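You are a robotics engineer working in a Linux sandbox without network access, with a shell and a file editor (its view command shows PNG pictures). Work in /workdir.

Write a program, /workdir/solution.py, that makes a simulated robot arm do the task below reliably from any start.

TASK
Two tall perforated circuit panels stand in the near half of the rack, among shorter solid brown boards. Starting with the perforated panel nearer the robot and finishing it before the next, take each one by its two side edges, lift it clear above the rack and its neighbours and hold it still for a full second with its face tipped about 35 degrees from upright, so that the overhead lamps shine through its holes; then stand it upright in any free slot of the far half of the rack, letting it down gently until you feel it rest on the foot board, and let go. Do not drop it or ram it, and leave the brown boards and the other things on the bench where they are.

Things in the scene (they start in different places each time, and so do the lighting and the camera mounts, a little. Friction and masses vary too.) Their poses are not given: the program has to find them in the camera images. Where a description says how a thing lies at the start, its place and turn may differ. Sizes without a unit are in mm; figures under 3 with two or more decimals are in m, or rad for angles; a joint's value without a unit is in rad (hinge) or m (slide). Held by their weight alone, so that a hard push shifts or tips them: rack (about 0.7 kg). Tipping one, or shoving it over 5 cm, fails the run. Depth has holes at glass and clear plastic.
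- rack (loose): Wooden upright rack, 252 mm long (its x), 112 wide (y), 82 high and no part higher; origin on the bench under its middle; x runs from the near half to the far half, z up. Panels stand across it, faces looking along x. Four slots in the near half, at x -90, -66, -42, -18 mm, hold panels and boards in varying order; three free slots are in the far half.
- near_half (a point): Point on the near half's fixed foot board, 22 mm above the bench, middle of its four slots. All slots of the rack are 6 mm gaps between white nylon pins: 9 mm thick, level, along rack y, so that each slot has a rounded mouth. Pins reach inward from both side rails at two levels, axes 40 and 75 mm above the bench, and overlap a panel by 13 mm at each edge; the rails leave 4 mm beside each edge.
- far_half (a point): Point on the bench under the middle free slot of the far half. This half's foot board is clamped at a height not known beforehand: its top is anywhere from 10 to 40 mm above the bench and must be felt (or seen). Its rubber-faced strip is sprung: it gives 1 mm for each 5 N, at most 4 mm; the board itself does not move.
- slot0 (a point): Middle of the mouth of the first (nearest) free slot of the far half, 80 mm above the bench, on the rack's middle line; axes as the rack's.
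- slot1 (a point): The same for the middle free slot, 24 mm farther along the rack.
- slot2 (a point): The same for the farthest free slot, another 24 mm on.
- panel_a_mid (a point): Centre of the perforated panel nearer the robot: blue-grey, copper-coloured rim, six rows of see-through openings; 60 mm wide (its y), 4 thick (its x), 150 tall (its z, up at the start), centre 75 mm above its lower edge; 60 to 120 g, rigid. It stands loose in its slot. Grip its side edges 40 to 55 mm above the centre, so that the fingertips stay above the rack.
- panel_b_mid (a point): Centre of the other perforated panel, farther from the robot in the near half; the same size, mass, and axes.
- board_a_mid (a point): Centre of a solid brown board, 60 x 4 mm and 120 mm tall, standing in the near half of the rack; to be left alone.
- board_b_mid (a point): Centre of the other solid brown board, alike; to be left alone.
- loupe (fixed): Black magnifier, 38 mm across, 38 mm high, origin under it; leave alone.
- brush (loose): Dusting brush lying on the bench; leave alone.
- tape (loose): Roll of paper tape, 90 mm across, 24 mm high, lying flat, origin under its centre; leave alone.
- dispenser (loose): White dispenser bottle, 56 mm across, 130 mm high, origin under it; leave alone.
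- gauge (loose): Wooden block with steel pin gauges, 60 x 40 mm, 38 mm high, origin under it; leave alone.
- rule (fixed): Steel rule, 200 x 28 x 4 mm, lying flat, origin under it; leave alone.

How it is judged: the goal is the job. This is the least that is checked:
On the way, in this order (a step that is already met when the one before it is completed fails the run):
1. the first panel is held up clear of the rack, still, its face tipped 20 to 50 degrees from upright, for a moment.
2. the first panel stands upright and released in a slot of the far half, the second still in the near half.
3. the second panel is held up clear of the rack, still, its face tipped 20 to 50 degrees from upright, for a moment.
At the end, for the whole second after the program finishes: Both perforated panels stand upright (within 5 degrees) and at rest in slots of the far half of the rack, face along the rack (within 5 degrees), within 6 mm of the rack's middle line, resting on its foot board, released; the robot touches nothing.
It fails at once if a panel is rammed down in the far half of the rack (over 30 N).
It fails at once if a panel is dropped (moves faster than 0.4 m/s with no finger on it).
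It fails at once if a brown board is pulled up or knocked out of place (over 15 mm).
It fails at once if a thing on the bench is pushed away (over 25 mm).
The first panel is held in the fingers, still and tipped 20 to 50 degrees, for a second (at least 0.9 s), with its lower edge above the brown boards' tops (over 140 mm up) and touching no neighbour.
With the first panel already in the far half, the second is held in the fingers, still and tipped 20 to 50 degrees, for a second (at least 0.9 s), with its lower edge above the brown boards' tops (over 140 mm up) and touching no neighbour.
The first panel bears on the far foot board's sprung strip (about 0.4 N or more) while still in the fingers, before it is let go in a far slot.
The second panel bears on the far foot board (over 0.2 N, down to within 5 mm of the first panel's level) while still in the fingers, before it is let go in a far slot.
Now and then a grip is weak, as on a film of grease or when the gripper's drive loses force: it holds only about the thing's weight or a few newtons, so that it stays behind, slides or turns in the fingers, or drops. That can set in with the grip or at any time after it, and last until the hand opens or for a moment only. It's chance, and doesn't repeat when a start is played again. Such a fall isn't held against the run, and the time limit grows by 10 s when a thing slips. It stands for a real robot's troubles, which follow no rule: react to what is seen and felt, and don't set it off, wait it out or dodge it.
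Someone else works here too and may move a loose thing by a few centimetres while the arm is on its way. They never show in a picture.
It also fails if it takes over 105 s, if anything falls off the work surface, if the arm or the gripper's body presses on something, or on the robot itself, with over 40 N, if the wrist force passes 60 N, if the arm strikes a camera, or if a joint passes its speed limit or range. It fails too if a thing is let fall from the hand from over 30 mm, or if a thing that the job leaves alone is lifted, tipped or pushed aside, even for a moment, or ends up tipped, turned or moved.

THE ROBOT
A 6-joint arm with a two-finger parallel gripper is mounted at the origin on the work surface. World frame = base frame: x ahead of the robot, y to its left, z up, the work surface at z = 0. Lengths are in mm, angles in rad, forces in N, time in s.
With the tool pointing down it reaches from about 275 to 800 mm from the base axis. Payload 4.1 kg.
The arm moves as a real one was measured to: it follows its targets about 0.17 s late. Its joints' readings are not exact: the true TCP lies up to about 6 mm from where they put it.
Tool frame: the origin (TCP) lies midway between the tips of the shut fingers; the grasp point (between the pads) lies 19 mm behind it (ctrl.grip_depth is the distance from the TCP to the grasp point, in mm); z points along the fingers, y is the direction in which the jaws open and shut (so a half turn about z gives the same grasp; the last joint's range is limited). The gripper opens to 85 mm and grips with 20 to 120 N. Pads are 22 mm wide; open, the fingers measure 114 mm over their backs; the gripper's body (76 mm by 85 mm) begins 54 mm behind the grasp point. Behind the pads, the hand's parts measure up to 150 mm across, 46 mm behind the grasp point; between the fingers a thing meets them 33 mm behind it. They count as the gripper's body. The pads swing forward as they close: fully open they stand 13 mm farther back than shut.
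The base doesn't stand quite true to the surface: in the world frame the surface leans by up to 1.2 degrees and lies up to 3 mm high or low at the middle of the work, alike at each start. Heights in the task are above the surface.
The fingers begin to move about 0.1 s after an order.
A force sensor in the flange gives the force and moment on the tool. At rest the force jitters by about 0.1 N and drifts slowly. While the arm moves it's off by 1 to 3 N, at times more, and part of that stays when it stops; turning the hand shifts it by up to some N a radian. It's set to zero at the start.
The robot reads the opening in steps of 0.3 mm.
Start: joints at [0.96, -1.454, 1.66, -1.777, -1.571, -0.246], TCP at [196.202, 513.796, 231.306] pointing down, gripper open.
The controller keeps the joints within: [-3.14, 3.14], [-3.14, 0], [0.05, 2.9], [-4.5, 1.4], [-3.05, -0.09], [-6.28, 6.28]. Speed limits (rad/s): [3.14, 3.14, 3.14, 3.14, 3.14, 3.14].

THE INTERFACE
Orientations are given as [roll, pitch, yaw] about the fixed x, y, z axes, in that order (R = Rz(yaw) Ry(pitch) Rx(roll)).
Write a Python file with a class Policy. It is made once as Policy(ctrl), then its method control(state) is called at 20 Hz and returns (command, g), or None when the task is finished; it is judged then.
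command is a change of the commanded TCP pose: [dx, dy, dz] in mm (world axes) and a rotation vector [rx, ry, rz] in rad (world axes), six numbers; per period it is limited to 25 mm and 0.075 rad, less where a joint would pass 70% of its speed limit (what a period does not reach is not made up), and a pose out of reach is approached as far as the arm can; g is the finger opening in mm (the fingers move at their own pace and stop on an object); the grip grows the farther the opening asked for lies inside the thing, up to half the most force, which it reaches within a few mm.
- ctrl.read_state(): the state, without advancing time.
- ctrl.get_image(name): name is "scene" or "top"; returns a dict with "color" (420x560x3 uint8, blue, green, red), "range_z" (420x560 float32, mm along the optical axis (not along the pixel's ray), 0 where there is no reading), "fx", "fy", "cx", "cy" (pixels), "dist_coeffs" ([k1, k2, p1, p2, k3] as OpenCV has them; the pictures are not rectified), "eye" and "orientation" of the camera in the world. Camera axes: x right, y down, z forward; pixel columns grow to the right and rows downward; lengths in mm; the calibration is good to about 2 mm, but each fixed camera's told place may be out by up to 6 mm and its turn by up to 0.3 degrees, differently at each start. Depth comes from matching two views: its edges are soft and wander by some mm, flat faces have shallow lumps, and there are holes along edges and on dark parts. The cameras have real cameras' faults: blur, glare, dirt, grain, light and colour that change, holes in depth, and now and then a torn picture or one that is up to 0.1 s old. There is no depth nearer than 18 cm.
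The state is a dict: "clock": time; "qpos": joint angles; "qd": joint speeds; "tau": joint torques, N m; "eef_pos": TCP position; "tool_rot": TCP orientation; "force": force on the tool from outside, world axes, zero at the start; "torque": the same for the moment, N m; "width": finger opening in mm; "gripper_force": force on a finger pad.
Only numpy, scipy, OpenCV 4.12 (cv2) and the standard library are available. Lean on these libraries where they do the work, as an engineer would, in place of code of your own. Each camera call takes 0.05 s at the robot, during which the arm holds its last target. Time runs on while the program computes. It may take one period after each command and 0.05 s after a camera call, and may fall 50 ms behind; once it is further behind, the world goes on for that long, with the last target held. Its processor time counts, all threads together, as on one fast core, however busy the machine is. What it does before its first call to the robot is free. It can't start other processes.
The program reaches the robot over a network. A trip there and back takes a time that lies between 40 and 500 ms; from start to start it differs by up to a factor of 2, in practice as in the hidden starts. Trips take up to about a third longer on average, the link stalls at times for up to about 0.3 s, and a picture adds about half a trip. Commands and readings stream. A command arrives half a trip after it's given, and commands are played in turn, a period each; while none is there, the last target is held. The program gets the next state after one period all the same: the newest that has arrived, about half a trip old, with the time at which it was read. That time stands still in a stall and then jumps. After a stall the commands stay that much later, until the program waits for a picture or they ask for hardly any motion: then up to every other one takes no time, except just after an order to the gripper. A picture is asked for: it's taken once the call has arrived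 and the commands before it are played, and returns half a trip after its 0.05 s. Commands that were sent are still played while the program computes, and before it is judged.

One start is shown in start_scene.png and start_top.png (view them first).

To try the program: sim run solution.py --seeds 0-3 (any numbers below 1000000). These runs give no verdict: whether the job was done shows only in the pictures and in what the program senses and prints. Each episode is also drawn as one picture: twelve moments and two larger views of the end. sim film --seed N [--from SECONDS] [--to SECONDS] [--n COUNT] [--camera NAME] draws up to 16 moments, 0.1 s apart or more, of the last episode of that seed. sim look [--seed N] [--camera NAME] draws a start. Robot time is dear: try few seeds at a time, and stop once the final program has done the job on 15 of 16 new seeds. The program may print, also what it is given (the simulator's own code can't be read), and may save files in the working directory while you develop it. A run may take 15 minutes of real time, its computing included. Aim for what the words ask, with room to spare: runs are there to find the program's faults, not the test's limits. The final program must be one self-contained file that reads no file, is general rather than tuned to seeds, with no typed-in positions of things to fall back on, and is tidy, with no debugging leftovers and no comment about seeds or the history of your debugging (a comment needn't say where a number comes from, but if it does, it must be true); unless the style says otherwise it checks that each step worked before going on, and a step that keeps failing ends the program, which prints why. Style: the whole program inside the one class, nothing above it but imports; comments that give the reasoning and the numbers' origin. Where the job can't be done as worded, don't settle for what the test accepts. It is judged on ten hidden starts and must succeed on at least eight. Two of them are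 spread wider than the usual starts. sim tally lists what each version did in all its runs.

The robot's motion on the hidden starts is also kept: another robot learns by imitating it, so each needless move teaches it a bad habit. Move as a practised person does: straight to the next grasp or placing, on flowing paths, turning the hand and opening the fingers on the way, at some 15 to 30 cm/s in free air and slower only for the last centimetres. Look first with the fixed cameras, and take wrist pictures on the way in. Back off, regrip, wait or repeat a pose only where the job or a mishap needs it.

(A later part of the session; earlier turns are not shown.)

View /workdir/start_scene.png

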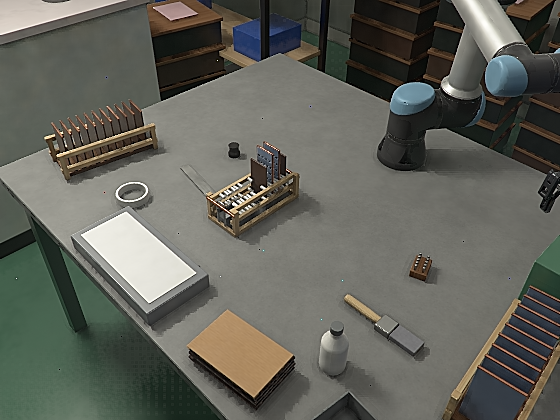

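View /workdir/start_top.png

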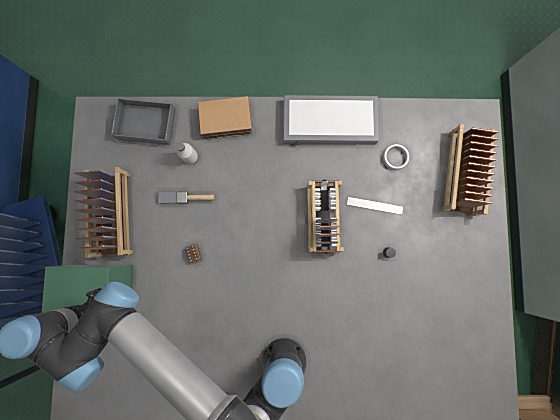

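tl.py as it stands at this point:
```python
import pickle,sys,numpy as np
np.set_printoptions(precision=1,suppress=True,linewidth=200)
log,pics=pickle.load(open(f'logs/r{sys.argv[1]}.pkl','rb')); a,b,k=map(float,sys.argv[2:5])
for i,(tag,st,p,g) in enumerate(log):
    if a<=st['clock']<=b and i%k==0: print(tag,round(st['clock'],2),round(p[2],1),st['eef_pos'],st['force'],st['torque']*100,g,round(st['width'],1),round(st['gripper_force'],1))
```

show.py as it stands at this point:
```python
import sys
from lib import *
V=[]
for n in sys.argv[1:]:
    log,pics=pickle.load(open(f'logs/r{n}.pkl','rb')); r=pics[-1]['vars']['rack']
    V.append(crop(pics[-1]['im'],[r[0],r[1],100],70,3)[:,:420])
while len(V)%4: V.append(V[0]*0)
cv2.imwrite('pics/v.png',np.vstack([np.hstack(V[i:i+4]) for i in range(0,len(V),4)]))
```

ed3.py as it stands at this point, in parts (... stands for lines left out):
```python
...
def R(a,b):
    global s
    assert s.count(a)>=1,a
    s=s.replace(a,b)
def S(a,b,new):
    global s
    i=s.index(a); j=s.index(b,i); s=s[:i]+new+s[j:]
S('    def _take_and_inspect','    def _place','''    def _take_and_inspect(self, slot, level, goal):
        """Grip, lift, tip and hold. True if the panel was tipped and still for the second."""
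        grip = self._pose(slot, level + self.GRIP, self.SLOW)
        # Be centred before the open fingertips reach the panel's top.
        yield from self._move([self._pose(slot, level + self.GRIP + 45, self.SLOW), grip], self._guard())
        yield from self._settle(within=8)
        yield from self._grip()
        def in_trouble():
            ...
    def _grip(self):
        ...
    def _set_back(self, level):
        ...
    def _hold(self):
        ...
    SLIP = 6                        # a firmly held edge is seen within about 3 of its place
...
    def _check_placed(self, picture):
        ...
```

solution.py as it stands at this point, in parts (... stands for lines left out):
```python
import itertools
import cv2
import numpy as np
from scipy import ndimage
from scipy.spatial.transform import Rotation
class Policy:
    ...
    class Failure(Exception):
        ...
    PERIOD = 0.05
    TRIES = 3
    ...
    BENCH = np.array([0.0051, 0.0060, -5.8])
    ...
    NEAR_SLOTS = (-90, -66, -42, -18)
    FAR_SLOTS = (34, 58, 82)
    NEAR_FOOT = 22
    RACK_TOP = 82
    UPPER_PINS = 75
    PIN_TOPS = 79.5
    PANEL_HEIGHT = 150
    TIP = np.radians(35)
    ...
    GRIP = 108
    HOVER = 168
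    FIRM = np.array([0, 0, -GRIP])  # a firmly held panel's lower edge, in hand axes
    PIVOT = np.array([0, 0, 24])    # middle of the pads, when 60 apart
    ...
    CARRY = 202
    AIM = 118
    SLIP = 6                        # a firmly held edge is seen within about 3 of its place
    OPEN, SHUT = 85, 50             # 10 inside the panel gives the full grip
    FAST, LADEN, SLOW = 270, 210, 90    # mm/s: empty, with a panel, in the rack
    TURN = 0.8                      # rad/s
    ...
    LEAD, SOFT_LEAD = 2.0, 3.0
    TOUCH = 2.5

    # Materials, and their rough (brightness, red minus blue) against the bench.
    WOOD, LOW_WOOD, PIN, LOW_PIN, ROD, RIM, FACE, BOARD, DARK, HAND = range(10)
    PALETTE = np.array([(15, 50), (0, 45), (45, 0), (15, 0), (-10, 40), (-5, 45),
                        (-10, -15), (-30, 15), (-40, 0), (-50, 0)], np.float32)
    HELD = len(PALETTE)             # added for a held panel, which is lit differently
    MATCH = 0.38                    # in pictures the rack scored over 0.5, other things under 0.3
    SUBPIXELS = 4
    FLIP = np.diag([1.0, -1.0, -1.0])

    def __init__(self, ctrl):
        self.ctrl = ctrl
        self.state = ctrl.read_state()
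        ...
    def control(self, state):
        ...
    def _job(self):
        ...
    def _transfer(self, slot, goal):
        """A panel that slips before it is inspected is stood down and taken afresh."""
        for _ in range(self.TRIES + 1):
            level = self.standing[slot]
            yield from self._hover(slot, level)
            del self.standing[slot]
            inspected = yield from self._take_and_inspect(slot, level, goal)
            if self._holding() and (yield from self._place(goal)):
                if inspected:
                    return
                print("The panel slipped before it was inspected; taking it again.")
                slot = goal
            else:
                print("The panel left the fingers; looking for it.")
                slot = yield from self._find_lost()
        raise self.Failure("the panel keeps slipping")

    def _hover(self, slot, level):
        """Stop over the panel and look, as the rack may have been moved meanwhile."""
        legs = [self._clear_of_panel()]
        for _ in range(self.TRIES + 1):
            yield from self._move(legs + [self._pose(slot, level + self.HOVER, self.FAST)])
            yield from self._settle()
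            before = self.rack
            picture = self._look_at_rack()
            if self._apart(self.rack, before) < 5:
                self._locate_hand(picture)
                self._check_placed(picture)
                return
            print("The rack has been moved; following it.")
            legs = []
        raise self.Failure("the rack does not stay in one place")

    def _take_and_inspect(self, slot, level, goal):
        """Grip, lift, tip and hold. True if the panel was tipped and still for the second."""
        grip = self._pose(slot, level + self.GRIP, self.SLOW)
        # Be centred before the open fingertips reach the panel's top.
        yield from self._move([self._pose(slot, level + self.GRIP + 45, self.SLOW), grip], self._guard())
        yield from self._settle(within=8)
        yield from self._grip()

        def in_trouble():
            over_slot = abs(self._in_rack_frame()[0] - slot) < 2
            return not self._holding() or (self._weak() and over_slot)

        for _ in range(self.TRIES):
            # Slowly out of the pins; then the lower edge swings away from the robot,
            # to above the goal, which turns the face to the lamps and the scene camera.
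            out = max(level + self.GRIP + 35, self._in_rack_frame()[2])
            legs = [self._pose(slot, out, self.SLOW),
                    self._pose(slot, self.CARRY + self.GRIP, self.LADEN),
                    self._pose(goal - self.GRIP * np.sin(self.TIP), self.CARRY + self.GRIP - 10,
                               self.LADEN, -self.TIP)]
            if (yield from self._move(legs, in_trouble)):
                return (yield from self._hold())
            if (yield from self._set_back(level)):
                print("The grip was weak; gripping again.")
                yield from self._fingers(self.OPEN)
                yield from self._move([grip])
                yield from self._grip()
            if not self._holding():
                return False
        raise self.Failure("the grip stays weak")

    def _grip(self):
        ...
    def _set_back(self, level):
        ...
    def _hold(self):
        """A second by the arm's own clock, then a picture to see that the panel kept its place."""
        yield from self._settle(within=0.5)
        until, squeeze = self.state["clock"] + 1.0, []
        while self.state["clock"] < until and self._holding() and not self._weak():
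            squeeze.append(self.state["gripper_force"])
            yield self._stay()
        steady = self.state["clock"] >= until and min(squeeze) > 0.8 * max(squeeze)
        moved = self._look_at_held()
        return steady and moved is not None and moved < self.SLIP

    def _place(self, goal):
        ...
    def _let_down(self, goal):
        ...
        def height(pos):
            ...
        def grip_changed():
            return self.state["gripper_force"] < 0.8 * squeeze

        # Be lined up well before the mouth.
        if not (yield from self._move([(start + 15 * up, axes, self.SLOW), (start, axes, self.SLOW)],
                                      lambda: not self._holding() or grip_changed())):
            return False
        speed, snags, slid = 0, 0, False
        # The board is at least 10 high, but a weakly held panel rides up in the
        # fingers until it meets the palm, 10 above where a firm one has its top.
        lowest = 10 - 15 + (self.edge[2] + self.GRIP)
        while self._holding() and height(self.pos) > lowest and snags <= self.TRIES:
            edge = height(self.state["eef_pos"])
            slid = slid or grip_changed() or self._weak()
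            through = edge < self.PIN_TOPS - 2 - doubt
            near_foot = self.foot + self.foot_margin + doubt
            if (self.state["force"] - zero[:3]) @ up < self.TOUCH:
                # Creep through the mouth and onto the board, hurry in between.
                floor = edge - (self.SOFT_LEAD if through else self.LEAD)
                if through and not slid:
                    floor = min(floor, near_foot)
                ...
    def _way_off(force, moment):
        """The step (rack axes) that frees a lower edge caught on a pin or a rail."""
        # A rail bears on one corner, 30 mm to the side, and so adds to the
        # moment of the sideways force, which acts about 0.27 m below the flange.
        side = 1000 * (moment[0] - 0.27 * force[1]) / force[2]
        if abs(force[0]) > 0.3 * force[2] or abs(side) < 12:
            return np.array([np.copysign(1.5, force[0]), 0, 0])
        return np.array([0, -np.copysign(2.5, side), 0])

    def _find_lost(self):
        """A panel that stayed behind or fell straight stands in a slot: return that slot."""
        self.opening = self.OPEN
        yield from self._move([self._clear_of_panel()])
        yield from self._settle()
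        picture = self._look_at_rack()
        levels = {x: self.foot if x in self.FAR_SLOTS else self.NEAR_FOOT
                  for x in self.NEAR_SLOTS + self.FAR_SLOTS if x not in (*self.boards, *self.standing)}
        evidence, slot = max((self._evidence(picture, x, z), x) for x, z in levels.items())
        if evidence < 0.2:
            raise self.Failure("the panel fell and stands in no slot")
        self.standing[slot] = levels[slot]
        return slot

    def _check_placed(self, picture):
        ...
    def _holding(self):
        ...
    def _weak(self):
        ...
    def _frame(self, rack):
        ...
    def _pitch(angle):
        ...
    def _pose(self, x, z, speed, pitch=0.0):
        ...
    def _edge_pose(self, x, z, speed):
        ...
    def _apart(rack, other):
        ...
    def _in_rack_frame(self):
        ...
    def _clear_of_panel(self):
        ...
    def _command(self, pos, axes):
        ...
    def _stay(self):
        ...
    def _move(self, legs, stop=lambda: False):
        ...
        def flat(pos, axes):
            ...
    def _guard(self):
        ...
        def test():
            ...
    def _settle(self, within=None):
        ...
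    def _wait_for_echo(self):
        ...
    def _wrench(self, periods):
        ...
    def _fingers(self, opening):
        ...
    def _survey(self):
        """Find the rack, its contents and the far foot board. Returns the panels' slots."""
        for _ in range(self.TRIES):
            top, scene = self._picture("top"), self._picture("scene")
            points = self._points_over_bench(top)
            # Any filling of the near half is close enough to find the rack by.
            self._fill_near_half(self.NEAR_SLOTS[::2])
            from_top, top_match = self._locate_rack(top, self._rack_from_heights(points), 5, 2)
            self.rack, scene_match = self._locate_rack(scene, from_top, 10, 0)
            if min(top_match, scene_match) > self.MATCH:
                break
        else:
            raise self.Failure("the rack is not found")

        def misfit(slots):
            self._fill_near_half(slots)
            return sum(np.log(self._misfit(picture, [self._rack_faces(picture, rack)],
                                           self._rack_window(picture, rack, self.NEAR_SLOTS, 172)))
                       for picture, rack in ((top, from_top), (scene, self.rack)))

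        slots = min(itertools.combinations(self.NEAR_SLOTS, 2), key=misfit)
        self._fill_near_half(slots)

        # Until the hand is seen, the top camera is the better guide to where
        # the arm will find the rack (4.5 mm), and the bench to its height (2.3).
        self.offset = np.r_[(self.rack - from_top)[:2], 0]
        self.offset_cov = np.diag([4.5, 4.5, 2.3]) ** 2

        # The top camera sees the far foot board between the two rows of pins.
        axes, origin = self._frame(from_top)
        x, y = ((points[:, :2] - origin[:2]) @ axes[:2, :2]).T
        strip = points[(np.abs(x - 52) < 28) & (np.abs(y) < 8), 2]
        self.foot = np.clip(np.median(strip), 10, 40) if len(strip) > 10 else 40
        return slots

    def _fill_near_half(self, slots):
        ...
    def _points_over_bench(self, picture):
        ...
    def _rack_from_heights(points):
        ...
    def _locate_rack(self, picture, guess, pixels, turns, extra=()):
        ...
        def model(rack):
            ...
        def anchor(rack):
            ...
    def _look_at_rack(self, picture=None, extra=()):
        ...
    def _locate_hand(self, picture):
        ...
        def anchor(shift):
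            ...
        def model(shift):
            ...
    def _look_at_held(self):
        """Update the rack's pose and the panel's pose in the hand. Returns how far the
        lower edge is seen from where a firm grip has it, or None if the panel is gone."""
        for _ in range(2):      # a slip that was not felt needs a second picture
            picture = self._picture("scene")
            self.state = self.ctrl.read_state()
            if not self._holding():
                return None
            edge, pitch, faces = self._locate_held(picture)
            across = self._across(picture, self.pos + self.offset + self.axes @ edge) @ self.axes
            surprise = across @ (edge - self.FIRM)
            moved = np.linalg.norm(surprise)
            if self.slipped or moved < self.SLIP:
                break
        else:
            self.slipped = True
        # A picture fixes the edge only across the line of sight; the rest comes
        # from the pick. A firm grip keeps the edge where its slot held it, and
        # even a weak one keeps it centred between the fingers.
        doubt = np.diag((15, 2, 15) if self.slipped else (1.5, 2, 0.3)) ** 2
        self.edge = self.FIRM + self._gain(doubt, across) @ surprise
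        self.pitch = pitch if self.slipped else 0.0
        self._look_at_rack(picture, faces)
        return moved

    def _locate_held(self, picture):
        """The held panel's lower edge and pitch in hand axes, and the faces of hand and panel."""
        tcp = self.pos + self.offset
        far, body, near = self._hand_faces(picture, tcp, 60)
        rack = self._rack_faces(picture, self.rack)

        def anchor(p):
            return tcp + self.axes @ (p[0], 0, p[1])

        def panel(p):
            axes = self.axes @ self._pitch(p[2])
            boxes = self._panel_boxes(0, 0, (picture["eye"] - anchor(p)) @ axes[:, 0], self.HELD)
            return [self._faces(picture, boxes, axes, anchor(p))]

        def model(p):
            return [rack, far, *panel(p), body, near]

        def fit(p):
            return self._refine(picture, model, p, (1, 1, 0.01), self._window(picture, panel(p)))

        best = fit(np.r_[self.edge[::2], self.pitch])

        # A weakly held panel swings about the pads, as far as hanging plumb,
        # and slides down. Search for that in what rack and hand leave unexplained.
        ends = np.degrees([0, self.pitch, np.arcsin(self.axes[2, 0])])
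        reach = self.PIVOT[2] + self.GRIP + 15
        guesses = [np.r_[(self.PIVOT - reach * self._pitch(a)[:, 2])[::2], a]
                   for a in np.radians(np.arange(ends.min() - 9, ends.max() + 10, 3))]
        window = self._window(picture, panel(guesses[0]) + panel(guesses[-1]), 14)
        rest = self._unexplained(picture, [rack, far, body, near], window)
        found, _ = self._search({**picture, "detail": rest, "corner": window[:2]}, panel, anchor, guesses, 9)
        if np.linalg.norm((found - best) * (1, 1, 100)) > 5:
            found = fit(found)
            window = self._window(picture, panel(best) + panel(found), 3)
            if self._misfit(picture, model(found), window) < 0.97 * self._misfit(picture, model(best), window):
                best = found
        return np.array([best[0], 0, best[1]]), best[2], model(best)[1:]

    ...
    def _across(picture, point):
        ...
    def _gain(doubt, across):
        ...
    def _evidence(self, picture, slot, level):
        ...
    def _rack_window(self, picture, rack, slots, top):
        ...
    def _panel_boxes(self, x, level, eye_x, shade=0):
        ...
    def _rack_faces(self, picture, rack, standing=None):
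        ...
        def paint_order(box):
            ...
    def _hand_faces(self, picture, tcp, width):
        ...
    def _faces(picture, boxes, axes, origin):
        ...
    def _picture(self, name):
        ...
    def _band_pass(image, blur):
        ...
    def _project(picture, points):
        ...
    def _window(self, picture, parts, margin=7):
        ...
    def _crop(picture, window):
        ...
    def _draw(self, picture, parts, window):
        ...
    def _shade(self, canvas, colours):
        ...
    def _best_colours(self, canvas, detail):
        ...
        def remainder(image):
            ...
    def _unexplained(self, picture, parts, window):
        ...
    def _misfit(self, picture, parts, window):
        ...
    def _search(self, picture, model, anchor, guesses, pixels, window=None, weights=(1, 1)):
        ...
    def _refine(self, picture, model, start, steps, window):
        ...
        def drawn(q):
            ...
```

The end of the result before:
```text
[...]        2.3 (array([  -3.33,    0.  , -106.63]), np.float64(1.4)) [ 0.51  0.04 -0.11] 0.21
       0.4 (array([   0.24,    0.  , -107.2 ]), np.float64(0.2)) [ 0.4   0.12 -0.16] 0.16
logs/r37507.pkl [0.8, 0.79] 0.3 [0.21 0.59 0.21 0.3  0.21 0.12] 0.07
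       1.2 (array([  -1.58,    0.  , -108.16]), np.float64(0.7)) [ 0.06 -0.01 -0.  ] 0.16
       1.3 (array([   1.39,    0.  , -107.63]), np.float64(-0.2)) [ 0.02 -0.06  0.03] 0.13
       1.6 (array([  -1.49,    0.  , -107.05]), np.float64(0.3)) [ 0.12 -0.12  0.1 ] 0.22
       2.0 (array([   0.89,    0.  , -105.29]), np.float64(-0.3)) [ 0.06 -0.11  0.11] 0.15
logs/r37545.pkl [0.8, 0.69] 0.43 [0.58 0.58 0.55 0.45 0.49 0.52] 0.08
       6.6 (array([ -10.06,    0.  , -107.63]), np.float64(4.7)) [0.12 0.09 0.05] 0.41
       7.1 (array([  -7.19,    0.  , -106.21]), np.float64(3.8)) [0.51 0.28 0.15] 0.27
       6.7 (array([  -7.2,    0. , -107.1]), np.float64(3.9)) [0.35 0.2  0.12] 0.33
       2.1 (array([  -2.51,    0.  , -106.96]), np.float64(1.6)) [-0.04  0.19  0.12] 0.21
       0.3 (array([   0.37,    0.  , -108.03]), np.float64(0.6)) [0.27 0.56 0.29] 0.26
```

```bash
cd /workdir; cat > ed5.py <<'E'
exec(open('ed3.py').read().split("S('    def _take")[0])
R('scored over 0.5, other','scored over 0.45, other')
R('''        moved = self._look_at_held()
        return steady and moved is not None and moved < self.SLIP
''','''        felt = self.slipped
        moved = self._look_at_held()
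        if moved is None or not steady:
            return False
        # A slip that was felt is over once the force is steady; one that was
        # only seen may still be going on.
        return moved < self.SLIP or (felt and abs(self.pitch) < np.radians(7))
''')
open('solution.py','w').write(s)
E
python3 ed5.py
cat > inj.py <<'E'

_Dev=Policy
class Policy(_Dev):
    n=0; ng=0; loose=None
    def _survey(s):
        r=super()._survey()
        if MODE.get('rack'): s.rack=s.rack+MODE['rack']
        return r
    def _let_down(s,g):
        e=MODE.get('aim',[]); 
        if s.n<len(e): s.edge=s.edge-np.array(e[s.n])
        s.n+=1
        return (yield from super()._let_down(g))
    def _grip(s):
        yield from super()._grip(); w=MODE.get('weak',[])
        s.loose=w[s.ng] if s.ng<len(w) else None; s.ng+=1; s.k=0
    def control(s,st):
        r=super().control(st)
        if r is not None and s.loose and s.opening<60:
            s.k+=1
            if s.loose[0]<=s.k<s.loose[1]: r=(r[0],s.loose[2])
        return r
E
t(){ (cat solution.py wrap.py; echo "MODE=$2"; cat inj.py) > inj$1.py; sim run inj$1.py --seeds $1 | grep -v -e printed; }
t 20 "dict(rack=(30,-25,.12),aim=[(3.5,0,0),(0,6,0)])"; t 21 "dict(aim=[(-6,0,0),(0,-6.5,0)])"; t 22 "dict(weak=[(1,999,59.7),None,(16,999,59.7)])"
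```

```text
seed 20: ran (56.51 s, 0.74 s of it while the program computed)
  peaks (forces smoothed over 0.04 s; joint_speed as a share of its limit): {'wrist_N': 11.38, 'joint_speed': 0.35}
    0.0 survey (-66, -18) [487.2  46.9   0.4] [-0.9  2.   0. ] 10.0 [0.82, 0.6]
    The rack has been moved; following it.
    5.4 hand [487.   46.9   0.4] [ 0.3 -1.8  0.5] [-64.9  -3.9 190.5] [0.4, 0.76, 0.77, 0.59]
    8.1 grip 58.7 63 [-1.   1.2  5.9] []
    12.6 held 1.1 [  -0.5    0.  -107.9] 0.0 False [487.   46.9   0.4] [0.39, '[  -0.7 -107.1] 0.0', 0.73]
    15.0 held 0.3 [   0.1    0.2 -108. ] 0.0 False [486.9  46.9   0.4] [0.34, '[  -0.1 -108.5] 0.6', 0.68]
    17.1 SNAG [-2.2 -0.1  1.6] [  0.4 900.6   2.3] [-1.5  0.   0. ] []
    22.6 down True 11.2 peak [5.1 1.6 9.8] end [-1.8 -0.3  2.5] []
    24.5 hand [487.2  47.1   0.6] [ 1.1 -2.   0.3] [-17.5  -0.3 189.8] [0.77, 0.55]
    27.3 grip 58.7 63 [-1.   0.1  5.2] ['ev82:0.64']
    31.7 held 1.8 [  -0.6   -0.3 -107.9] 0.0 False [487.1  46.9   0.5] [0.42, '[  -0.3 -106.2] -0.4', 0.72]
    34.1 held 0.4 [  -0.3    0.1 -108. ] 0.0 False [487.1  47.    0.4] [0.41, '[  -0.5 -108.1] 0.6', 0.69]
    36.3 SNAG [0.3 0.4 3.7] [ 12.4 197.   26.5] [0.  2.5 0. ] []
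    38.4 SNAG [-1.4  0.9  8.5] [180.4 372.   12.7] [-1.5  0.   0. ] []
    40.4 SNAG [-0.9  0.7  8. ] [167.  343.1  23.8] [-1.5  0.   0. ] []
    42.5 SNAG [-0.9  0.3  8.3] [177.8 364.2  29.2] [ 0.  -2.5  0. ] []
    43.4 down False 11.2 peak [ 1.7  1.6 12.6] end [-0.9  0.5 -0. ] []
    The panel did not go into the slot; aiming again.
    44.8 held 1.3 [  -0.7    0.1 -110. ] 0.6 True [487.2  47.    0.5] [0.4, '[  -0.8 -110.2] 0.6', 0.69]
    52.9 down True 8.4 peak [1.4 1.2 9.5] end [-0.5 -0.1  3.2] []
    Both panels are inspected and stand in the far half.
    54.5 end [0.74, 'ev82:0.62', 'ev34:0.56']
    log 37065
seed 20 drawn, picture: /workdir/pics/film_30_20.png
1 run
seed 21: ran (42.7 s, 0.8 s of it while the program computed)
  peaks (forces smoothed over 0.04 s; joint_speed as a share of its limit): {'wrist_N': 8.19, 'joint_speed': 0.36}
    0.0 survey (-66, -42) [517.3 126.7 -12. ] [-8.1 -6.3  0. ] 15.5 [0.79, 0.75]
    3.4 hand [518.8 126.6 -11.9] [-5.7 -2.  -1.4] [-66.1   4.5 188.6] [0.8, 0.48]
    5.9 grip 58.7 63 [-0.3 -0.7  4.1] []
    10.3 held 2.1 [   0.     1.7 -108.1] 0.0 False [518.9 126.6 -11.9] [0.5, '[  -2.6 -110. ] -0.7', 0.78]
    12.8 held 1.1 [  -0.6    0.5 -108. ] 0.0 False [518.6 126.6 -11.9] [0.4, '[  -1.3 -108.7] -0.1', 0.76]
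    16.0 SNAG [2.4 0.3 1.2] [  27.2 -686.7  -57. ] [1.5 0.  0. ] []
    21.5 down True 16.4 peak [3.5 1.3 9.1] end [ 1.1 -0.5  2.2] []
    23.5 hand [516.6 127.  -12. ] [-4.8 -2.3 -1.6] [-39.   -0.1 189.7] [0.8, 0.49]
    26.1 grip 58.7 63 [-0.9 -0.2  4.7] ['ev82:0.59']
    30.3 held 1.6 [  -0.2    1.3 -108. ] 0.0 False [516.8 126.9 -11.9] [0.54, '[  -2.3 -109.1] -1.0', 0.77]
    32.6 held 1.9 [  -1.3   -0.6 -108. ] 0.0 False [516.8 126.9 -11.9] [0.43, '[  -1.3 -106.6] -0.4', 0.75]
    34.6 SNAG [-0.4  0.1  4.1] [-94.7 207.8 -27.4] [0.  2.5 0. ] []
    39.3 down True 16.0 peak [2.2 1.3 8.3] end [-1.1 -1.   3.2] []
    Both panels are inspected and stand in the far half.
    40.8 end [0.79, 'ev82:0.50', 'ev34:0.27']
    log 37018
seed 21 drawn, picture: /workdir/pics/film_31_21.png
1 run
seed 22: ran (22.74 s, 0.3 s of it while the program computed)
  peaks (forces smoothed over 0.04 s; joint_speed as a share of its limit): {'wrist_N': 5.22, 'joint_speed': 0.21}
    0.0 survey (-90, -18) [577.3 -28.2   4.5] [-4.6  7.7  0. ] 12.2 [0.78, 0.8]
    4.0 hand [576.8 -28.3   4.4] [-5.1  7.3  0.2] [-89.9  -0.3 190.2] [0.89, 0.52]
    6.6 grip 58.7 63 [-0.   0.9  5.1] []
    7.0 FORCE DROP 14.1 [491.5 -43.4 126.4] []
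    The grip was weak; gripping again.
    9.8 grip 59.9 8 [-0.2  0.2  0.9] []
    The grip was weak; gripping again.
    10.9 grip 58.7 63 [-0.8  0.2  4.6] []
    12.1 FORCE DROP 27.9 [491.3 -43.8 181.3] []
    12.1 FORCE DROP 13.1 [491.4 -43.9 192.1] []
    The grip was weak; gripping again.
    21.1 grip 59.9 8 [-0.1  0.3  0.7] []
    21.1 end []
    Stopped: the grip stays weak.
    log 34289
seed 22 drawn, picture: /workdir/pics/film_32_22.png
1 run
```

```bash
cd /workdir; cat > ed6.py <<'E'
exec(open('ed3.py').read().split("S('    def _take")[0])
S('        # A rail bears on one corner','    def _find_lost','''        # Moments are read far more finely than sideways forces. Pressing on a
        # level stop was measured to give 45 mm of lever about y; a pin's round
        # side pushes towards the slot and gives several hundred, either way.
        lever = 1000 * moment[:2] / force[2] - (0, 45)
        if abs(lever[1]) > 60:
            return np.array([-np.copysign(1.5, lever[1]), 0, 0])
        # Otherwise one corner is on a rail: step away from it.
        return np.array([0, -np.copysign(2.5, lever[0]), 0])

''')
R('''        for _ in range(self.TRIES):
            # Slowly out''','''        for _ in range(self.TRIES + 1):
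            # Slowly out''')
open('solution.py','w').write(s)
E
python3 ed6.py; sed -i 's/        yield from super()._grip(); w=/        s.loose=None; yield from super()._grip(); w=/' inj.py
t(){ (cat solution.py wrap.py; echo "MODE=$2"; cat inj.py) > inj$1.py; sim run inj$1.py --seeds $1 | grep -v -e printed; }
t 22 "dict(weak=[(1,999,59.7),(42,999,59.95)],aim=[(0,0,0),(0,6,0)])";  t 23 "dict(weak=[None,(50,999,59.99)])"
```

```text
seed 22: ran (68.27 s, 0.92 s of it while the program computed)
  peaks (forces smoothed over 0.04 s; joint_speed as a share of its limit): {'wrist_N': 8.1, 'joint_speed': 0.36}
    0.0 survey (-90, -18) [577.3 -28.2   4.5] [-4.6  7.7  0. ] 12.2 [0.78, 0.8]
    3.8 hand [576.7 -28.4   4.4] [-5.3  7.6  0.2] [-90.1   0.  190.2] [0.89, 0.51]
    6.4 grip 58.7 63 [-0.2  0.5  4.9] []
    6.8 FORCE DROP 15.2 [491.7 -43.7 126.5] []
    The grip was weak; gripping again.
    9.9 grip 58.7 63 [-0.4  0.9  4.7] []
    12.3 FORCE DROP 12.6 [584.4 -37.7 297.7] []
    13.2 held 1.5 [  -1.7    0.  -107.2] 1.3 True [577.2 -28.2   4.5] [0.42, '[  -1.8 -107.2] 1.3', 0.87]
    15.4 held 0.4 [   0.2   -0.  -107.4] 0.8 True [576.6 -28.4   4.4] [0.39, '[   0.2 -107.4] 0.8', 0.84]
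    31.8 down True 12.2 peak [1.3 1.1 7.1] end [0.  0.4 2.7] []
    The panel slipped before it was inspected; taking it again.
    33.2 hand [576.9 -28.3   4.5] [-5.2  7.6  0.2] [ 81.9  -0.2 180.2] [0.89, 0.41]
    35.6 grip 58.7 64 [-1.1  0.1  1.8] ['ev82:0.78']
    39.8 held 2.1 [  -0.9   -0.4 -107.8] 0.0 False [577.3 -28.1   4.4] [0.42, '[  -0.6 -106. ] 0.8', 0.86]
    42.1 held 1.8 [  -0.6   -1.5 -108. ] 0.0 False [577.1 -28.2   4.5] [0.4, '[   0.8 -105.3] 0.4', 0.84]
    44.2 SNAG [-0.7 -0.1  5.7] [165.5 278.6  18.2] [ 0.  -2.5  0. ] []
    49.8 down True 12.7 peak [1.5 3.2 9.3] end [-0.2 -2.1  2.8] []
    51.5 hand [576.9 -28.    4.7] [-4.6  7.   0.1] [-17.3  -0.8 189.9] [0.88, 0.38]
    54.0 grip 58.7 63 [-0.5 -0.1  4.5] ['ev82:0.64']
    58.1 held 1.4 [  -0.6   -0.1 -107.9] 0.0 False [577.  -27.8   4.8] [0.44, '[  -0.7 -106.7] 0.5', 0.86]
    60.4 held 0.5 [  -0.1   -0.4 -108. ] 0.0 False [576.8 -27.9   4.8] [0.38, '[   0.3 -107.3] 0.5', 0.84]
    64.8 down True 13.3 peak [1.7 1.4 8.3] end [-1.6  0.3  2.8] []
    Both panels are inspected and stand in the far half.
    66.3 end [0.88, 'ev82:0.56', 'ev34:0.72']
    log 34289
seed 22 drawn, picture: /workdir/pics/film_33_22.png
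1 run
seed 23: ran (68.58 s, 1.18 s of it while the program computed)
  peaks (forces smoothed over 0.04 s; joint_speed as a share of its limit): {'wrist_N': 6.59, 'joint_speed': 0.37}
    0.0 survey (-90, -18) [572.9  81.7 -11.3] [-4.2  9.3  0. ] 29.6 [0.77, 0.73]
    3.3 hand [573.   81.7 -11.3] [-4.   6.3  0.6] [-89.3  -3.  190.6] [0.81, 0.56]
    5.7 grip 58.7 63 [-0.8  1.4  5.3] []
    10.1 held 1.8 [  -0.8    1.  -108. ] 0.0 False [573.1  81.7 -11.4] [0.44, '[  -2.5 -108.3] 0.7', 0.77]
    12.4 held 0.2 [   0.1   -0.2 -108. ] 0.0 False [573.2  81.9 -11.3] [0.29, '[   0.2 -107.7] 0.4', 0.77]
    17.1 down True 31.5 peak [1.  1.2 7.4] end [-0.5  0.2  3.4] []
    18.8 hand [573.4  81.9 -11.3] [-3.2  5.8  0.7] [-17.4  -0.4 190.1] [0.79, 0.51]
    21.2 grip 58.7 63 [-0.5  0.1  4.3] ['ev82:0.62']
    24.0 FORCE DROP 20.1 [547.7  79.9 296.7] []
    24.0 FORCE DROP 1.6 [547.6  79.9 296.7] []
    24.5 held 7.8 [  5.9  -0.2 -99.9] -12.3 True [572.6  82.  -11.2] [0.1, '[  6.1 -99.8] -12.3', 0.79]
    27.1 held 21.9 [  7.6  -0.7 -75.4] -12.8 True [573.5  81.8 -11.2] [0.05, '[  8.  -74.2] -12.8', 0.75]
    39.6 down False 31.5 peak [1.2 2.2 1.6] end [ 0.3 -0.1  0.7] []
    The panel did not go into the slot; aiming again.
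    41.3 held 37.4 [  7.1  -1.2 -52.2] -15.4 True [573.2  82.  -11.1] [0.05, '[  7.7 -50.1] -15.4', 0.76]
    49.5 down False 31.5 peak [1.2 1.7 1.5] end [-0.2 -0.5  0.4] []
    The panel did not go into the slot; aiming again.
    50.9 held 42.2 [  6.4  -1.4 -44. ] -15.9 True [573.9  81.7 -11.2] [0.05, '[  7.  -41.5] -15.9', 0.72]
    57.2 down False 31.5 peak [1.  1.  1.2] end [-0.  -0.4  0.4] []
    The panel did not go into the slot; aiming again.
    58.5 held 53.3 [  2.7  -1.7 -28.4] -16.4 True [573.8  81.7 -11.3] [0.05, '[  3.5 -25.4] -16.4', 0.72]
    62.0 down False 31.5 peak [1.4 0.7 1.7] end [-0.1  0.3  0.6] []
    The panel did not go into the slot; aiming again.
    63.3 held 52.3 [ -0.3  -1.7 -29.8] -15.0 True [573.7  81.6 -11.3] [0.07, '[  0.4 -26.8] -15.0', 0.7]
    67.0 down False 31.5 peak [1.4 1.8 2.1] end [0.1 1.  1. ] []
    The panel did not go into the slot; aiming again.
    67.0 end []
    Stopped: the panel does not go into its slot.
    log 36100
seed 23 drawn, picture: /workdir/pics/film_34_23.png
1 run
```

```bash
cd /workdir; sim film --seed 23 --from 23.7 --to 25.3 --n 8; python3 tl.py 36100 23.8 25 2; python3 show.py 36100 34289 37065 37018
```

View /workdir/pics/v.png

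```text
picture: /workdir/pics/part_0_23.png
insp 23.83 296.8 [548.2  79.8 296.8] [-3.3 -7.2  0.9] [ 30.3 107.7   6.7] 50 58.7 64.3
insp 23.93 296.8 [547.8  79.9 296.6] [-3.5 -7.2  1.7] [ 33.4 106.8   7.2] 50 58.7 64.3
insp 24.02 296.8 [547.7  79.9 296.7] [-3.3 -7.2  1.3] [ 33.2 108.5   7.4] 50 59.6 20.1
insp 24.71 296.8 [547.7  79.9 296.8] [-3.2 -7.   2.2] [28.2 88.6  8.4] 50 59.9 0.0
insp 24.77 296.6 [547.7  79.9 296.8] [-3.7 -7.   2.5] [29.5 89.9  7.8] 50 59.9 0.0
insp 24.88 295.6 [547.7  79.9 296.8] [-3.4 -6.8  1.9] [28.7 90.7  6.6] 50 59.9 0.0
```

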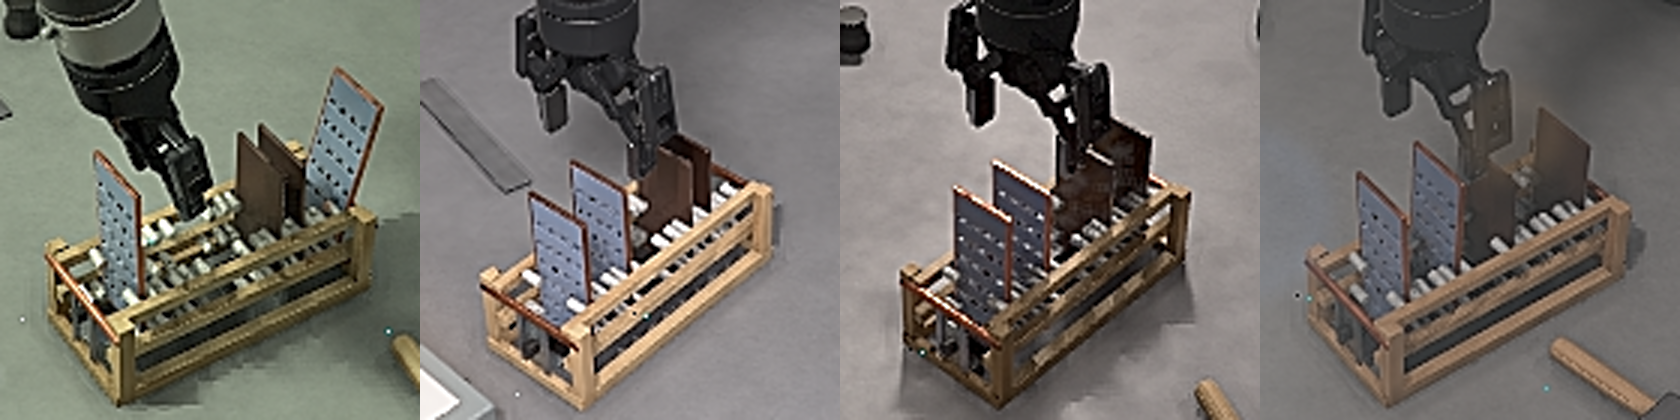

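```bash
cd /workdir; cat > ed7.py <<'E'
exec(open('ed3.py').read().split("S('    def _take")[0])
S('        for _ in range(2):      # a slip','        # A picture fixes the edge','''        for _ in range(2):      # a slip that was not felt needs a second picture
            picture = self._picture("scene")
            self.state = self.ctrl.read_state()
            if not self._holding():
                return None
            edge, pitch, faces, match = self._locate_held(picture)
            across = self._across(picture, self.pos + self.offset + self.axes @ edge) @ self.axes
            surprise = across @ (edge - self.FIRM)
            moved = np.linalg.norm(surprise)
            seen = match > 0.15     # in pictures a held panel scored over 0.25, an empty hand 0.1 at most
            if seen and (self.slipped or moved < self.SLIP):
                break
        else:
            if not seen:
                raise self.Failure("the panel is not seen in the fingers")
            self.slipped = True
''')
R('''"""The held panel's lower edge and pitch in hand axes, and the faces of hand and panel."""''','''"""The held panel's lower edge and pitch in hand axes, the faces of hand and
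        panel, and how well a panel matches there."""''')
R('found, _ = self._search(','found, match = self._search(')
R('best[2], model(best)[1:]','best[2], model(best)[1:], match')
R('''                if through and not slid:
                    floor = min(floor, near_foot)''','''                if through:
                    floor = min(floor, near_foot + (self.SLIDE if slid else 0))''')
R('''    SLIP = 6 ''','''    SLIDE = 25                      # allowed for a slide that was felt but not yet seen
    SLIP = 6 ''')
open('solution.py','w').write(s)
E
python3 ed7.py; sed -n 1,470p solution.py
```

```text
import itertools

import cv2
import numpy as np
from scipy import ndimage
from scipy.spatial.transform import Rotation


class Policy:
    """Inspects both perforated panels and stands them in the rack's far half.

    Seeing: box models of the rack, the panels and the hand are drawn into the
    camera's view and moved until they match the picture. The slots leave only
    1 mm a side while cameras and arm may each be 6 mm out, so the hand and the
    held panel are measured against the rack in the same picture.

    Acting: the job is a generator that yields one command per period.
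    Units are mm, rad, N and s. "Hand axes" are the tool's turned half a turn
    about x, so that they equal the rack's when the hand points straight down.
    """

    class Failure(Exception):
        """A step kept failing; ends the program."""

    PERIOD = 0.05
    TRIES = 3

    # The bench is alike at each start: z = a x + b y + c, the mean of planes
    # fitted to both cameras' depth in 14 starts.
    BENCH = np.array([0.0051, 0.0060, -5.8])

    # Rack and panels, from the task. The far slots' x, which it does not give,
    # was measured by fitting the box model to pictures of 14 starts.
    NEAR_SLOTS = (-90, -66, -42, -18)
    FAR_SLOTS = (34, 58, 82)
    NEAR_FOOT = 22
    RACK_TOP = 82
    UPPER_PINS = 75
    PIN_TOPS = 79.5
    PANEL_HEIGHT = 150
    TIP = np.radians(35)

    # Heights of the TCP over a panel's lower edge. GRIP puts the grasp point
    # 52 above the centre, which leaves 10 between the palm and the top edge.
    GRIP = 108
    HOVER = 168
    FIRM = np.array([0, 0, -GRIP])  # a firmly held panel's lower edge, in hand axes
    PIVOT = np.array([0, 0, 24])    # middle of the pads, when 60 apart
    # Heights of a carried panel's lower edge. Both leave room for a panel that
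    # has slid some 30 mm in the fingers: over a standing panel, and the rack.
    CARRY = 202
    AIM = 118
    SLIDE = 25                      # allowed for a slide that was felt but not yet seen
    SLIP = 6                        # a firmly held edge is seen within about 3 of its place

    OPEN, SHUT = 85, 50             # 10 inside the panel gives the full grip
    FAST, LADEN, SLOW = 270, 210, 90    # mm/s: empty, with a panel, in the rack
    TURN = 0.8                      # rad/s
    # Feeling: the target runs at most LEAD below the measured pose, whatever
    # the link's delay. As measured, the arm gives 1 mm per 10 N, so even a rigid
    # stop stays under the 30 N limit; with the sprung strip it is 1 mm per 3.2 N,
    # so SOFT_LEAD ends near 10 N. TOUCH is above the sensor's wander (1 N).
    LEAD, SOFT_LEAD = 2.0, 3.0
    TOUCH = 2.5

    # Materials, and their rough (brightness, red minus blue) against the bench.
    WOOD, LOW_WOOD, PIN, LOW_PIN, ROD, RIM, FACE, BOARD, DARK, HAND = range(10)
    PALETTE = np.array([(15, 50), (0, 45), (45, 0), (15, 0), (-10, 40), (-5, 45),
                        (-10, -15), (-30, 15), (-40, 0), (-50, 0)], np.float32)
    HELD = len(PALETTE)             # added for a held panel, which is lit differently
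    MATCH = 0.38                    # in pictures the rack scored over 0.45, other things under 0.3
    SUBPIXELS = 4
    FLIP = np.diag([1.0, -1.0, -1.0])

    def __init__(self, ctrl):
        self.ctrl = ctrl
        self.state = ctrl.read_state()
        self.pos = np.array(self.state["eef_pos"], float)       # commanded
        self.axes = Rotation.from_euler("xyz", self.state["tool_rot"]).as_matrix() @ self.FLIP
        self.opening = self.OPEN
        self.rack = None            # x, y, yaw as the scene camera sees it
        self.offset = None          # scene camera's coordinates minus the arm's
        self.offset_cov = None
        self.boards = []            # slots of the brown boards
        self.standing = {}          # slot -> lower edge's height, per panel
        self.foot = None            # height of the far foot board
        self.foot_margin = 4        # doubt about it, until it has been felt
        self.edge = self.FIRM       # the held panel's lower edge, in hand axes,
        self.pitch = 0.0            # its turn about the jaw axis,
        self.slipped = False        # and whether it may have moved since it was gripped
        self.job = self._job()

    def control(self, state):
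        self.state = state
        # A sound grip reads about 63 N; after any dip the panel may have moved.
        self.slipped = self.slipped or state["gripper_force"] < 50
        try:
            return next(self.job, None)
        except self.Failure as why:
            print(f"Stopped: {why}.")
            return None

    # ------------------------------------------------------------------ the job

    def _job(self):
        first, second = self._survey()
        # The farthest slot, then the nearest: 48 mm or more beside the hand.
        yield from self._transfer(first, self.FAR_SLOTS[2])
        yield from self._transfer(second, self.FAR_SLOTS[0])
        yield from self._move([self._clear_of_panel()])
        yield from self._settle()
        self._check_placed(self._look_at_rack())
        print("Both panels are inspected and stand in the far half.")

    def _transfer(self, slot, goal):
        """A panel that slips before it is inspected is stood down and taken afresh."""
        for _ in range(self.TRIES + 1):
            level = self.standing[slot]
            yield from self._hover(slot, level)
            del self.standing[slot]
            inspected = yield from self._take_and_inspect(slot, level, goal)
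            if self._holding() and (yield from self._place(goal)):
                if inspected:
                    return
                print("The panel slipped before it was inspected; taking it again.")
                slot = goal
            else:
                print("The panel left the fingers; looking for it.")
                slot = yield from self._find_lost()
        raise self.Failure("the panel keeps slipping")

    def _hover(self, slot, level):
        """Stop over the panel and look, as the rack may have been moved meanwhile."""
        legs = [self._clear_of_panel()]
        for _ in range(self.TRIES + 1):
            yield from self._move(legs + [self._pose(slot, level + self.HOVER, self.FAST)])
            yield from self._settle()
            before = self.rack
            picture = self._look_at_rack()
            if self._apart(self.rack, before) < 5:
                self._locate_hand(picture)
                self._check_placed(picture)
                return
            print("The rack has been moved; following it.")
            legs = []
        raise self.Failure("the rack does not stay in one place")

    def _take_and_inspect(self, slot, level, goal):
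        """Grip, lift, tip and hold. True if the panel was tipped and still for the second."""
        grip = self._pose(slot, level + self.GRIP, self.SLOW)
        # Be centred before the open fingertips reach the panel's top.
        yield from self._move([self._pose(slot, level + self.GRIP + 45, self.SLOW), grip], self._guard())
        yield from self._settle(within=8)
        yield from self._grip()

        def in_trouble():
            over_slot = abs(self._in_rack_frame()[0] - slot) < 2
            return not self._holding() or (self._weak() and over_slot)

        for _ in range(self.TRIES + 1):
            # Slowly out of the pins; then the lower edge swings away from the robot,
            # to above the goal, which turns the face to the lamps and the scene camera.
            out = max(level + self.GRIP + 35, self._in_rack_frame()[2])
            legs = [self._pose(slot, out, self.SLOW),
                    self._pose(slot, self.CARRY + self.GRIP, self.LADEN),
                    self._pose(goal - self.GRIP * np.sin(self.TIP), self.CARRY + self.GRIP - 10,
                               self.LADEN, -self.TIP)]
            if (yield from self._move(legs, in_trouble)):
                return (yield from self._hold())
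            if (yield from self._set_back(level)):
                print("The grip was weak; gripping again.")
                yield from self._fingers(self.OPEN)
                yield from self._move([grip])
                yield from self._grip()
            if not self._holding():
                return False
        raise self.Failure("the grip stays weak")

    def _grip(self):
        yield from self._fingers(self.SHUT)
        self.edge, self.pitch, self.slipped = self.FIRM, 0.0, False

    def _set_back(self, level):
        """Lower a weakly held panel into the slot it is over. False if the grip
        recovers or the panel is lost first."""
        up = self._frame(self.rack)[0][:, 2]
        speed = 0
        while self._holding() and self._weak():
            room = self._in_rack_frame()[2] - level - self.GRIP
            if room < 0.2:
                yield from self._settle(within=3)
                return True
            # It may have slid the pads' length, 40, and the grip may come back:
            # go that last stretch no faster than the arm reports.
            lead = (self.state["eef_pos"] - self.pos) @ up
            allowed = min(room, max(room - 40, self.SOFT_LEAD + 1 - lead))
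            speed = np.clip(8 * allowed, 0, min(speed + 15, self.SLOW))
            yield self._command(self.pos - up * speed * self.PERIOD, self.axes)
        return False

    def _hold(self):
        """A second by the arm's own clock, then a picture to see that the panel kept its place."""
        yield from self._settle(within=0.5)
        until, squeeze = self.state["clock"] + 1.0, []
        while self.state["clock"] < until and self._holding() and not self._weak():
            squeeze.append(self.state["gripper_force"])
            yield self._stay()
        steady = self.state["clock"] >= until and min(squeeze) > 0.8 * max(squeeze)
        felt = self.slipped
        moved = self._look_at_held()
        if moved is None or not steady:
            return False
        # A slip that was felt is over once the force is steady; one that was
        # only seen may still be going on.
        return moved < self.SLIP or (felt and abs(self.pitch) < np.radians(7))

    def _place(self, goal):
        """Stand the held panel in a far slot and let go. False if it is lost on the way."""
        legs = [self._edge_pose(goal, self.CARRY - 25, self.LADEN)]
        for _ in range(self.TRIES + 2):
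            yield from self._move(legs + [self._edge_pose(goal, self.AIM, self.LADEN)],
                                  lambda: not self._holding())
            legs = []
            yield from self._settle()
            if self._look_at_held() is None:
                return False
            # After a large correction (a slip, a moved rack) look again.
            pos, axes, _ = self._edge_pose(goal, self.AIM, 0)
            turn = Rotation.from_matrix(axes @ self.axes.T).magnitude()
            if np.linalg.norm((pos - self.pos)[:2]) > 15 or turn > np.radians(5):
                continue
            if (yield from self._let_down(goal)):
                yield from self._fingers(self.OPEN)
                self.standing[goal] = self.foot
                return True
            if not self._holding():
                return False
            print("The panel did not go into the slot; aiming again.")
            self.slipped = True     # so that the next picture outweighs the pick
        raise self.Failure("the panel does not go into its slot")

    def _let_down(self, goal):
        """Lower the panel through the slot. True once it is felt to rest on the foot board."""
        rack_axes = self._frame(self.rack)[0]
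        up = rack_axes[:, 2]
        zero = yield from self._wrench(2)
        squeeze = self.state["gripper_force"]
        # After a slip the edge's height is known only from a picture.
        doubt = 3 if self.slipped else 0
        mouth = self.PIN_TOPS - 1 + doubt
        start, axes, _ = self._edge_pose(goal, mouth, 0)

        def height(pos):
            return mouth + (pos - start) @ up

        def grip_changed():
            return self.state["gripper_force"] < 0.8 * squeeze

        # Be lined up well before the mouth.
        if not (yield from self._move([(start + 15 * up, axes, self.SLOW), (start, axes, self.SLOW)],
                                      lambda: not self._holding() or grip_changed())):
            return False
        speed, snags, slid = 0, 0, False
        # The board is at least 10 high, but a weakly held panel rides up in the
        # fingers until it meets the palm, 10 above where a firm one has its top.
        lowest = 10 - 15 + (self.edge[2] + self.GRIP)
        while self._holding() and height(self.pos) > lowest and snags <= self.TRIES:
            edge = height(self.state["eef_pos"])
            slid = slid or grip_changed() or self._weak()
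            through = edge < self.PIN_TOPS - 2 - doubt
            near_foot = self.foot + self.foot_margin + doubt
            if (self.state["force"] - zero[:3]) @ up < self.TOUCH:
                # Creep through the mouth and onto the board, hurry in between.
                floor = edge - (self.SOFT_LEAD if through else self.LEAD)
                if through:
                    floor = min(floor, near_foot + (self.SLIDE if slid else 0))
                speed = np.clip(8 * (height(self.pos) - floor), 0, min(speed + 15, self.SLOW))
                yield self._command(self.pos - up * speed * self.PERIOD, axes)
                continue
            # Take back the overshoot: a loaded strip would throw the panel up.
            speed = 0
            yield self._command(self.pos + up * (edge - 0.2 - height(self.pos)), axes)
            yield from self._wait_for_echo()
            load = (yield from self._wrench(3)) - zero
            force, moment = load[:3] @ rack_axes, load[3:] @ rack_axes
            if force[2] < 1:
                continue
            # Having slid on the way, a panel meets the board sooner than reckoned.
            if edge < near_foot + 6 or (slid and through and not self._weak()):
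                if not slid:
                    # Riding up in greasy fingers would make the board seem too low.
                    self.foot, self.foot_margin = max(edge + 0.5, self.foot - 3), 1 + doubt
                return True
            snags += 1
            yield from self._move([(self.pos + up * 1.5 + rack_axes @ self._way_off(force, moment),
                                    axes, self.SLOW)])
            yield from self._wait_for_echo()
        return False

    @staticmethod
    def _way_off(force, moment):
        """The step (rack axes) that frees a lower edge caught on a pin or a rail."""
        # Moments are read far more finely than sideways forces. Pressing on a
        # level stop was measured to give 45 mm of lever about y; a pin's round
        # side pushes towards the slot and gives several hundred, either way.
        lever = 1000 * moment[:2] / force[2] - (0, 45)
        if abs(lever[1]) > 60:
            return np.array([-np.copysign(1.5, lever[1]), 0, 0])
        # Otherwise one corner is on a rail: step away from it.
        return np.array([0, -np.copysign(2.5, lever[0]), 0])

    def _find_lost(self):
        """A panel that stayed behind or fell straight stands in a slot: return that slot."""
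        self.opening = self.OPEN
        yield from self._move([self._clear_of_panel()])
        yield from self._settle()
        picture = self._look_at_rack()
        levels = {x: self.foot if x in self.FAR_SLOTS else self.NEAR_FOOT
                  for x in self.NEAR_SLOTS + self.FAR_SLOTS if x not in (*self.boards, *self.standing)}
        evidence, slot = max((self._evidence(picture, x, z), x) for x, z in levels.items())
        if evidence < 0.2:
            raise self.Failure("the panel fell and stands in no slot")
        self.standing[slot] = levels[slot]
        return slot

    def _check_placed(self, picture):
        for slot, level in self.standing.items():
            if slot in self.FAR_SLOTS and self._evidence(picture, slot, level) < 0.1:
                raise self.Failure("a panel that was let go is not seen standing in its slot")

    def _holding(self):
        """On a panel the fingers read about 59; without one they go on to SHUT."""
        return 55 < self.state["width"] < 64

    def _weak(self):
        """Under a third of a sound grip, which may no longer carry the panel."""
        return self.state["gripper_force"] < 20

    # -------------------------------------------------------------------- motion

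    def _frame(self, rack):
        """Axes and origin of a rack that stands at (x, y, yaw) on the bench."""
        x, y, yaw = rack
        lean = Rotation.from_rotvec([self.BENCH[1], -self.BENCH[0], 0])
        axes = (lean * Rotation.from_euler("z", yaw)).as_matrix()
        return axes, np.array([x, y, self.BENCH @ (x, y, 1)])

    @staticmethod
    def _pitch(angle):
        return Rotation.from_euler("y", angle).as_matrix()

    def _pose(self, x, z, speed, pitch=0.0):
        """A leg that takes the TCP to (x, 0, z) of the rack."""
        axes, origin = self._frame(self.rack)
        return axes @ (x, 0, z) + origin - self.offset, axes @ self._pitch(pitch), speed

    def _edge_pose(self, x, z, speed):
        """A leg that takes the held panel, upright, with its lower edge to (x, 0, z)."""
        pos, axes, _ = self._pose(x, z, speed, -self.pitch)
        return pos - axes @ self.edge, axes, speed

    @staticmethod
    def _apart(rack, other):
        """About how far the rack's ends (120 from its middle) differ between two poses."""
        return np.linalg.norm((rack - other) * (1, 1, 120))

    def _in_rack_frame(self):
        axes, origin = self._frame(self.rack)
        return (self.pos + self.offset - origin) @ axes

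    def _clear_of_panel(self):
        """A leg straight up, until the fingertips are over any panel's top."""
        rise = max(self.NEAR_FOOT, self.foot) + self.HOVER - 10 - self._in_rack_frame()[2]
        return self.pos + (0, 0, max(rise, 0)), self.axes, self.LADEN

    def _command(self, pos, axes):
        turn = Rotation.from_matrix(axes @ self.axes.T).as_rotvec()
        step = np.r_[pos - self.pos, turn]
        self.pos, self.axes = pos, axes
        return step, self.opening

    def _stay(self):
        return self._command(self.pos, self.axes)

    def _move(self, legs, stop=lambda: False):
        """Follow legs of (position, hand axes, speed). False if stop() cut it short.

        Smoothing over half a second rounds the corners, the start and the end.
        """
        last = legs[-1][1]

        def flat(pos, axes):
            return np.r_[pos, Rotation.from_matrix(axes @ last.T).as_rotvec()]

        window = np.hanning(12)[1:-1]
        path = [flat(self.pos, self.axes)] * (len(window) - 1)
        for pos, axes, speed in legs:
            end = flat(pos, axes)
            length, turn = np.linalg.norm((end - path[-1]).reshape(2, 3), axis=1)
            steps = int(np.ceil(max(length / speed, turn / self.TURN) / self.PERIOD - 0.01))
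            path.extend(np.linspace(path[-1], end, steps + 1)[1:])
        if len(path) < len(window):
            return True
        path += [path[-1]] * (len(window) - 1)
        for point in np.apply_along_axis(np.convolve, 0, path, window / window.sum(), "valid"):
            if stop():
                return False
            yield self._command(point[:3], Rotation.from_rotvec(point[3:]).as_matrix() @ last)
        return True

    def _guard(self):
        """A stop test for moves that should touch nothing (in motion the sensor errs by 3 N)."""
        zero = self.state["force"]

        def test():
            if np.linalg.norm(self.state["force"] - zero) > 12:
                raise self.Failure("the hand ran into something")
            return False
        return test

    def _settle(self, within=None):
        """Let the arm catch up: for a picture, which queues behind the commands, its
        0.17 s lag is enough; otherwise wait until the readings show it there."""
        for period in range(40):
            if within is None:
                if period == 4:
                    return
            elif np.linalg.norm(self.state["eef_pos"] - self.pos) < within:
                return
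            yield self._stay()
        raise self.Failure("the arm does not reach its target")

    def _wait_for_echo(self):
        """Wait until the readings show the arm at rest on the last, small, move."""
        for _ in range(6):
            yield self._stay()
        yield from self._settle(within=0.6)

    def _wrench(self, periods):
        """Mean force and moment over a few periods at rest."""
        readings = []
        for _ in range(periods):
            yield self._stay()
            readings.append(np.r_[self.state["force"], self.state["torque"]])
        return np.mean(readings, axis=0)

    def _fingers(self, opening):
        """Order an opening and wait until the fingers have opened, or stopped closing."""
        self.opening = opening
        before = self.state
        for _ in range(50):
            yield self._stay()
            width = self.state["width"]
            if opening == self.OPEN:
                if width > 70:
                    return
            elif self.state["clock"] > before["clock"]:
                if width < 64 and abs(width - before["width"]) < 0.5:
                    return
                before = self.state
        raise self.Failure("the fingers do not move as ordered")

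    # ------------------------------------------------------------- what is seen

    def _survey(self):
        """Find the rack, its contents and the far foot board. Returns the panels' slots."""
        for _ in range(self.TRIES):
            top, scene = self._picture("top"), self._picture("scene")
            points = self._points_over_bench(top)
            # Any filling of the near half is close enough to find the rack by.
```

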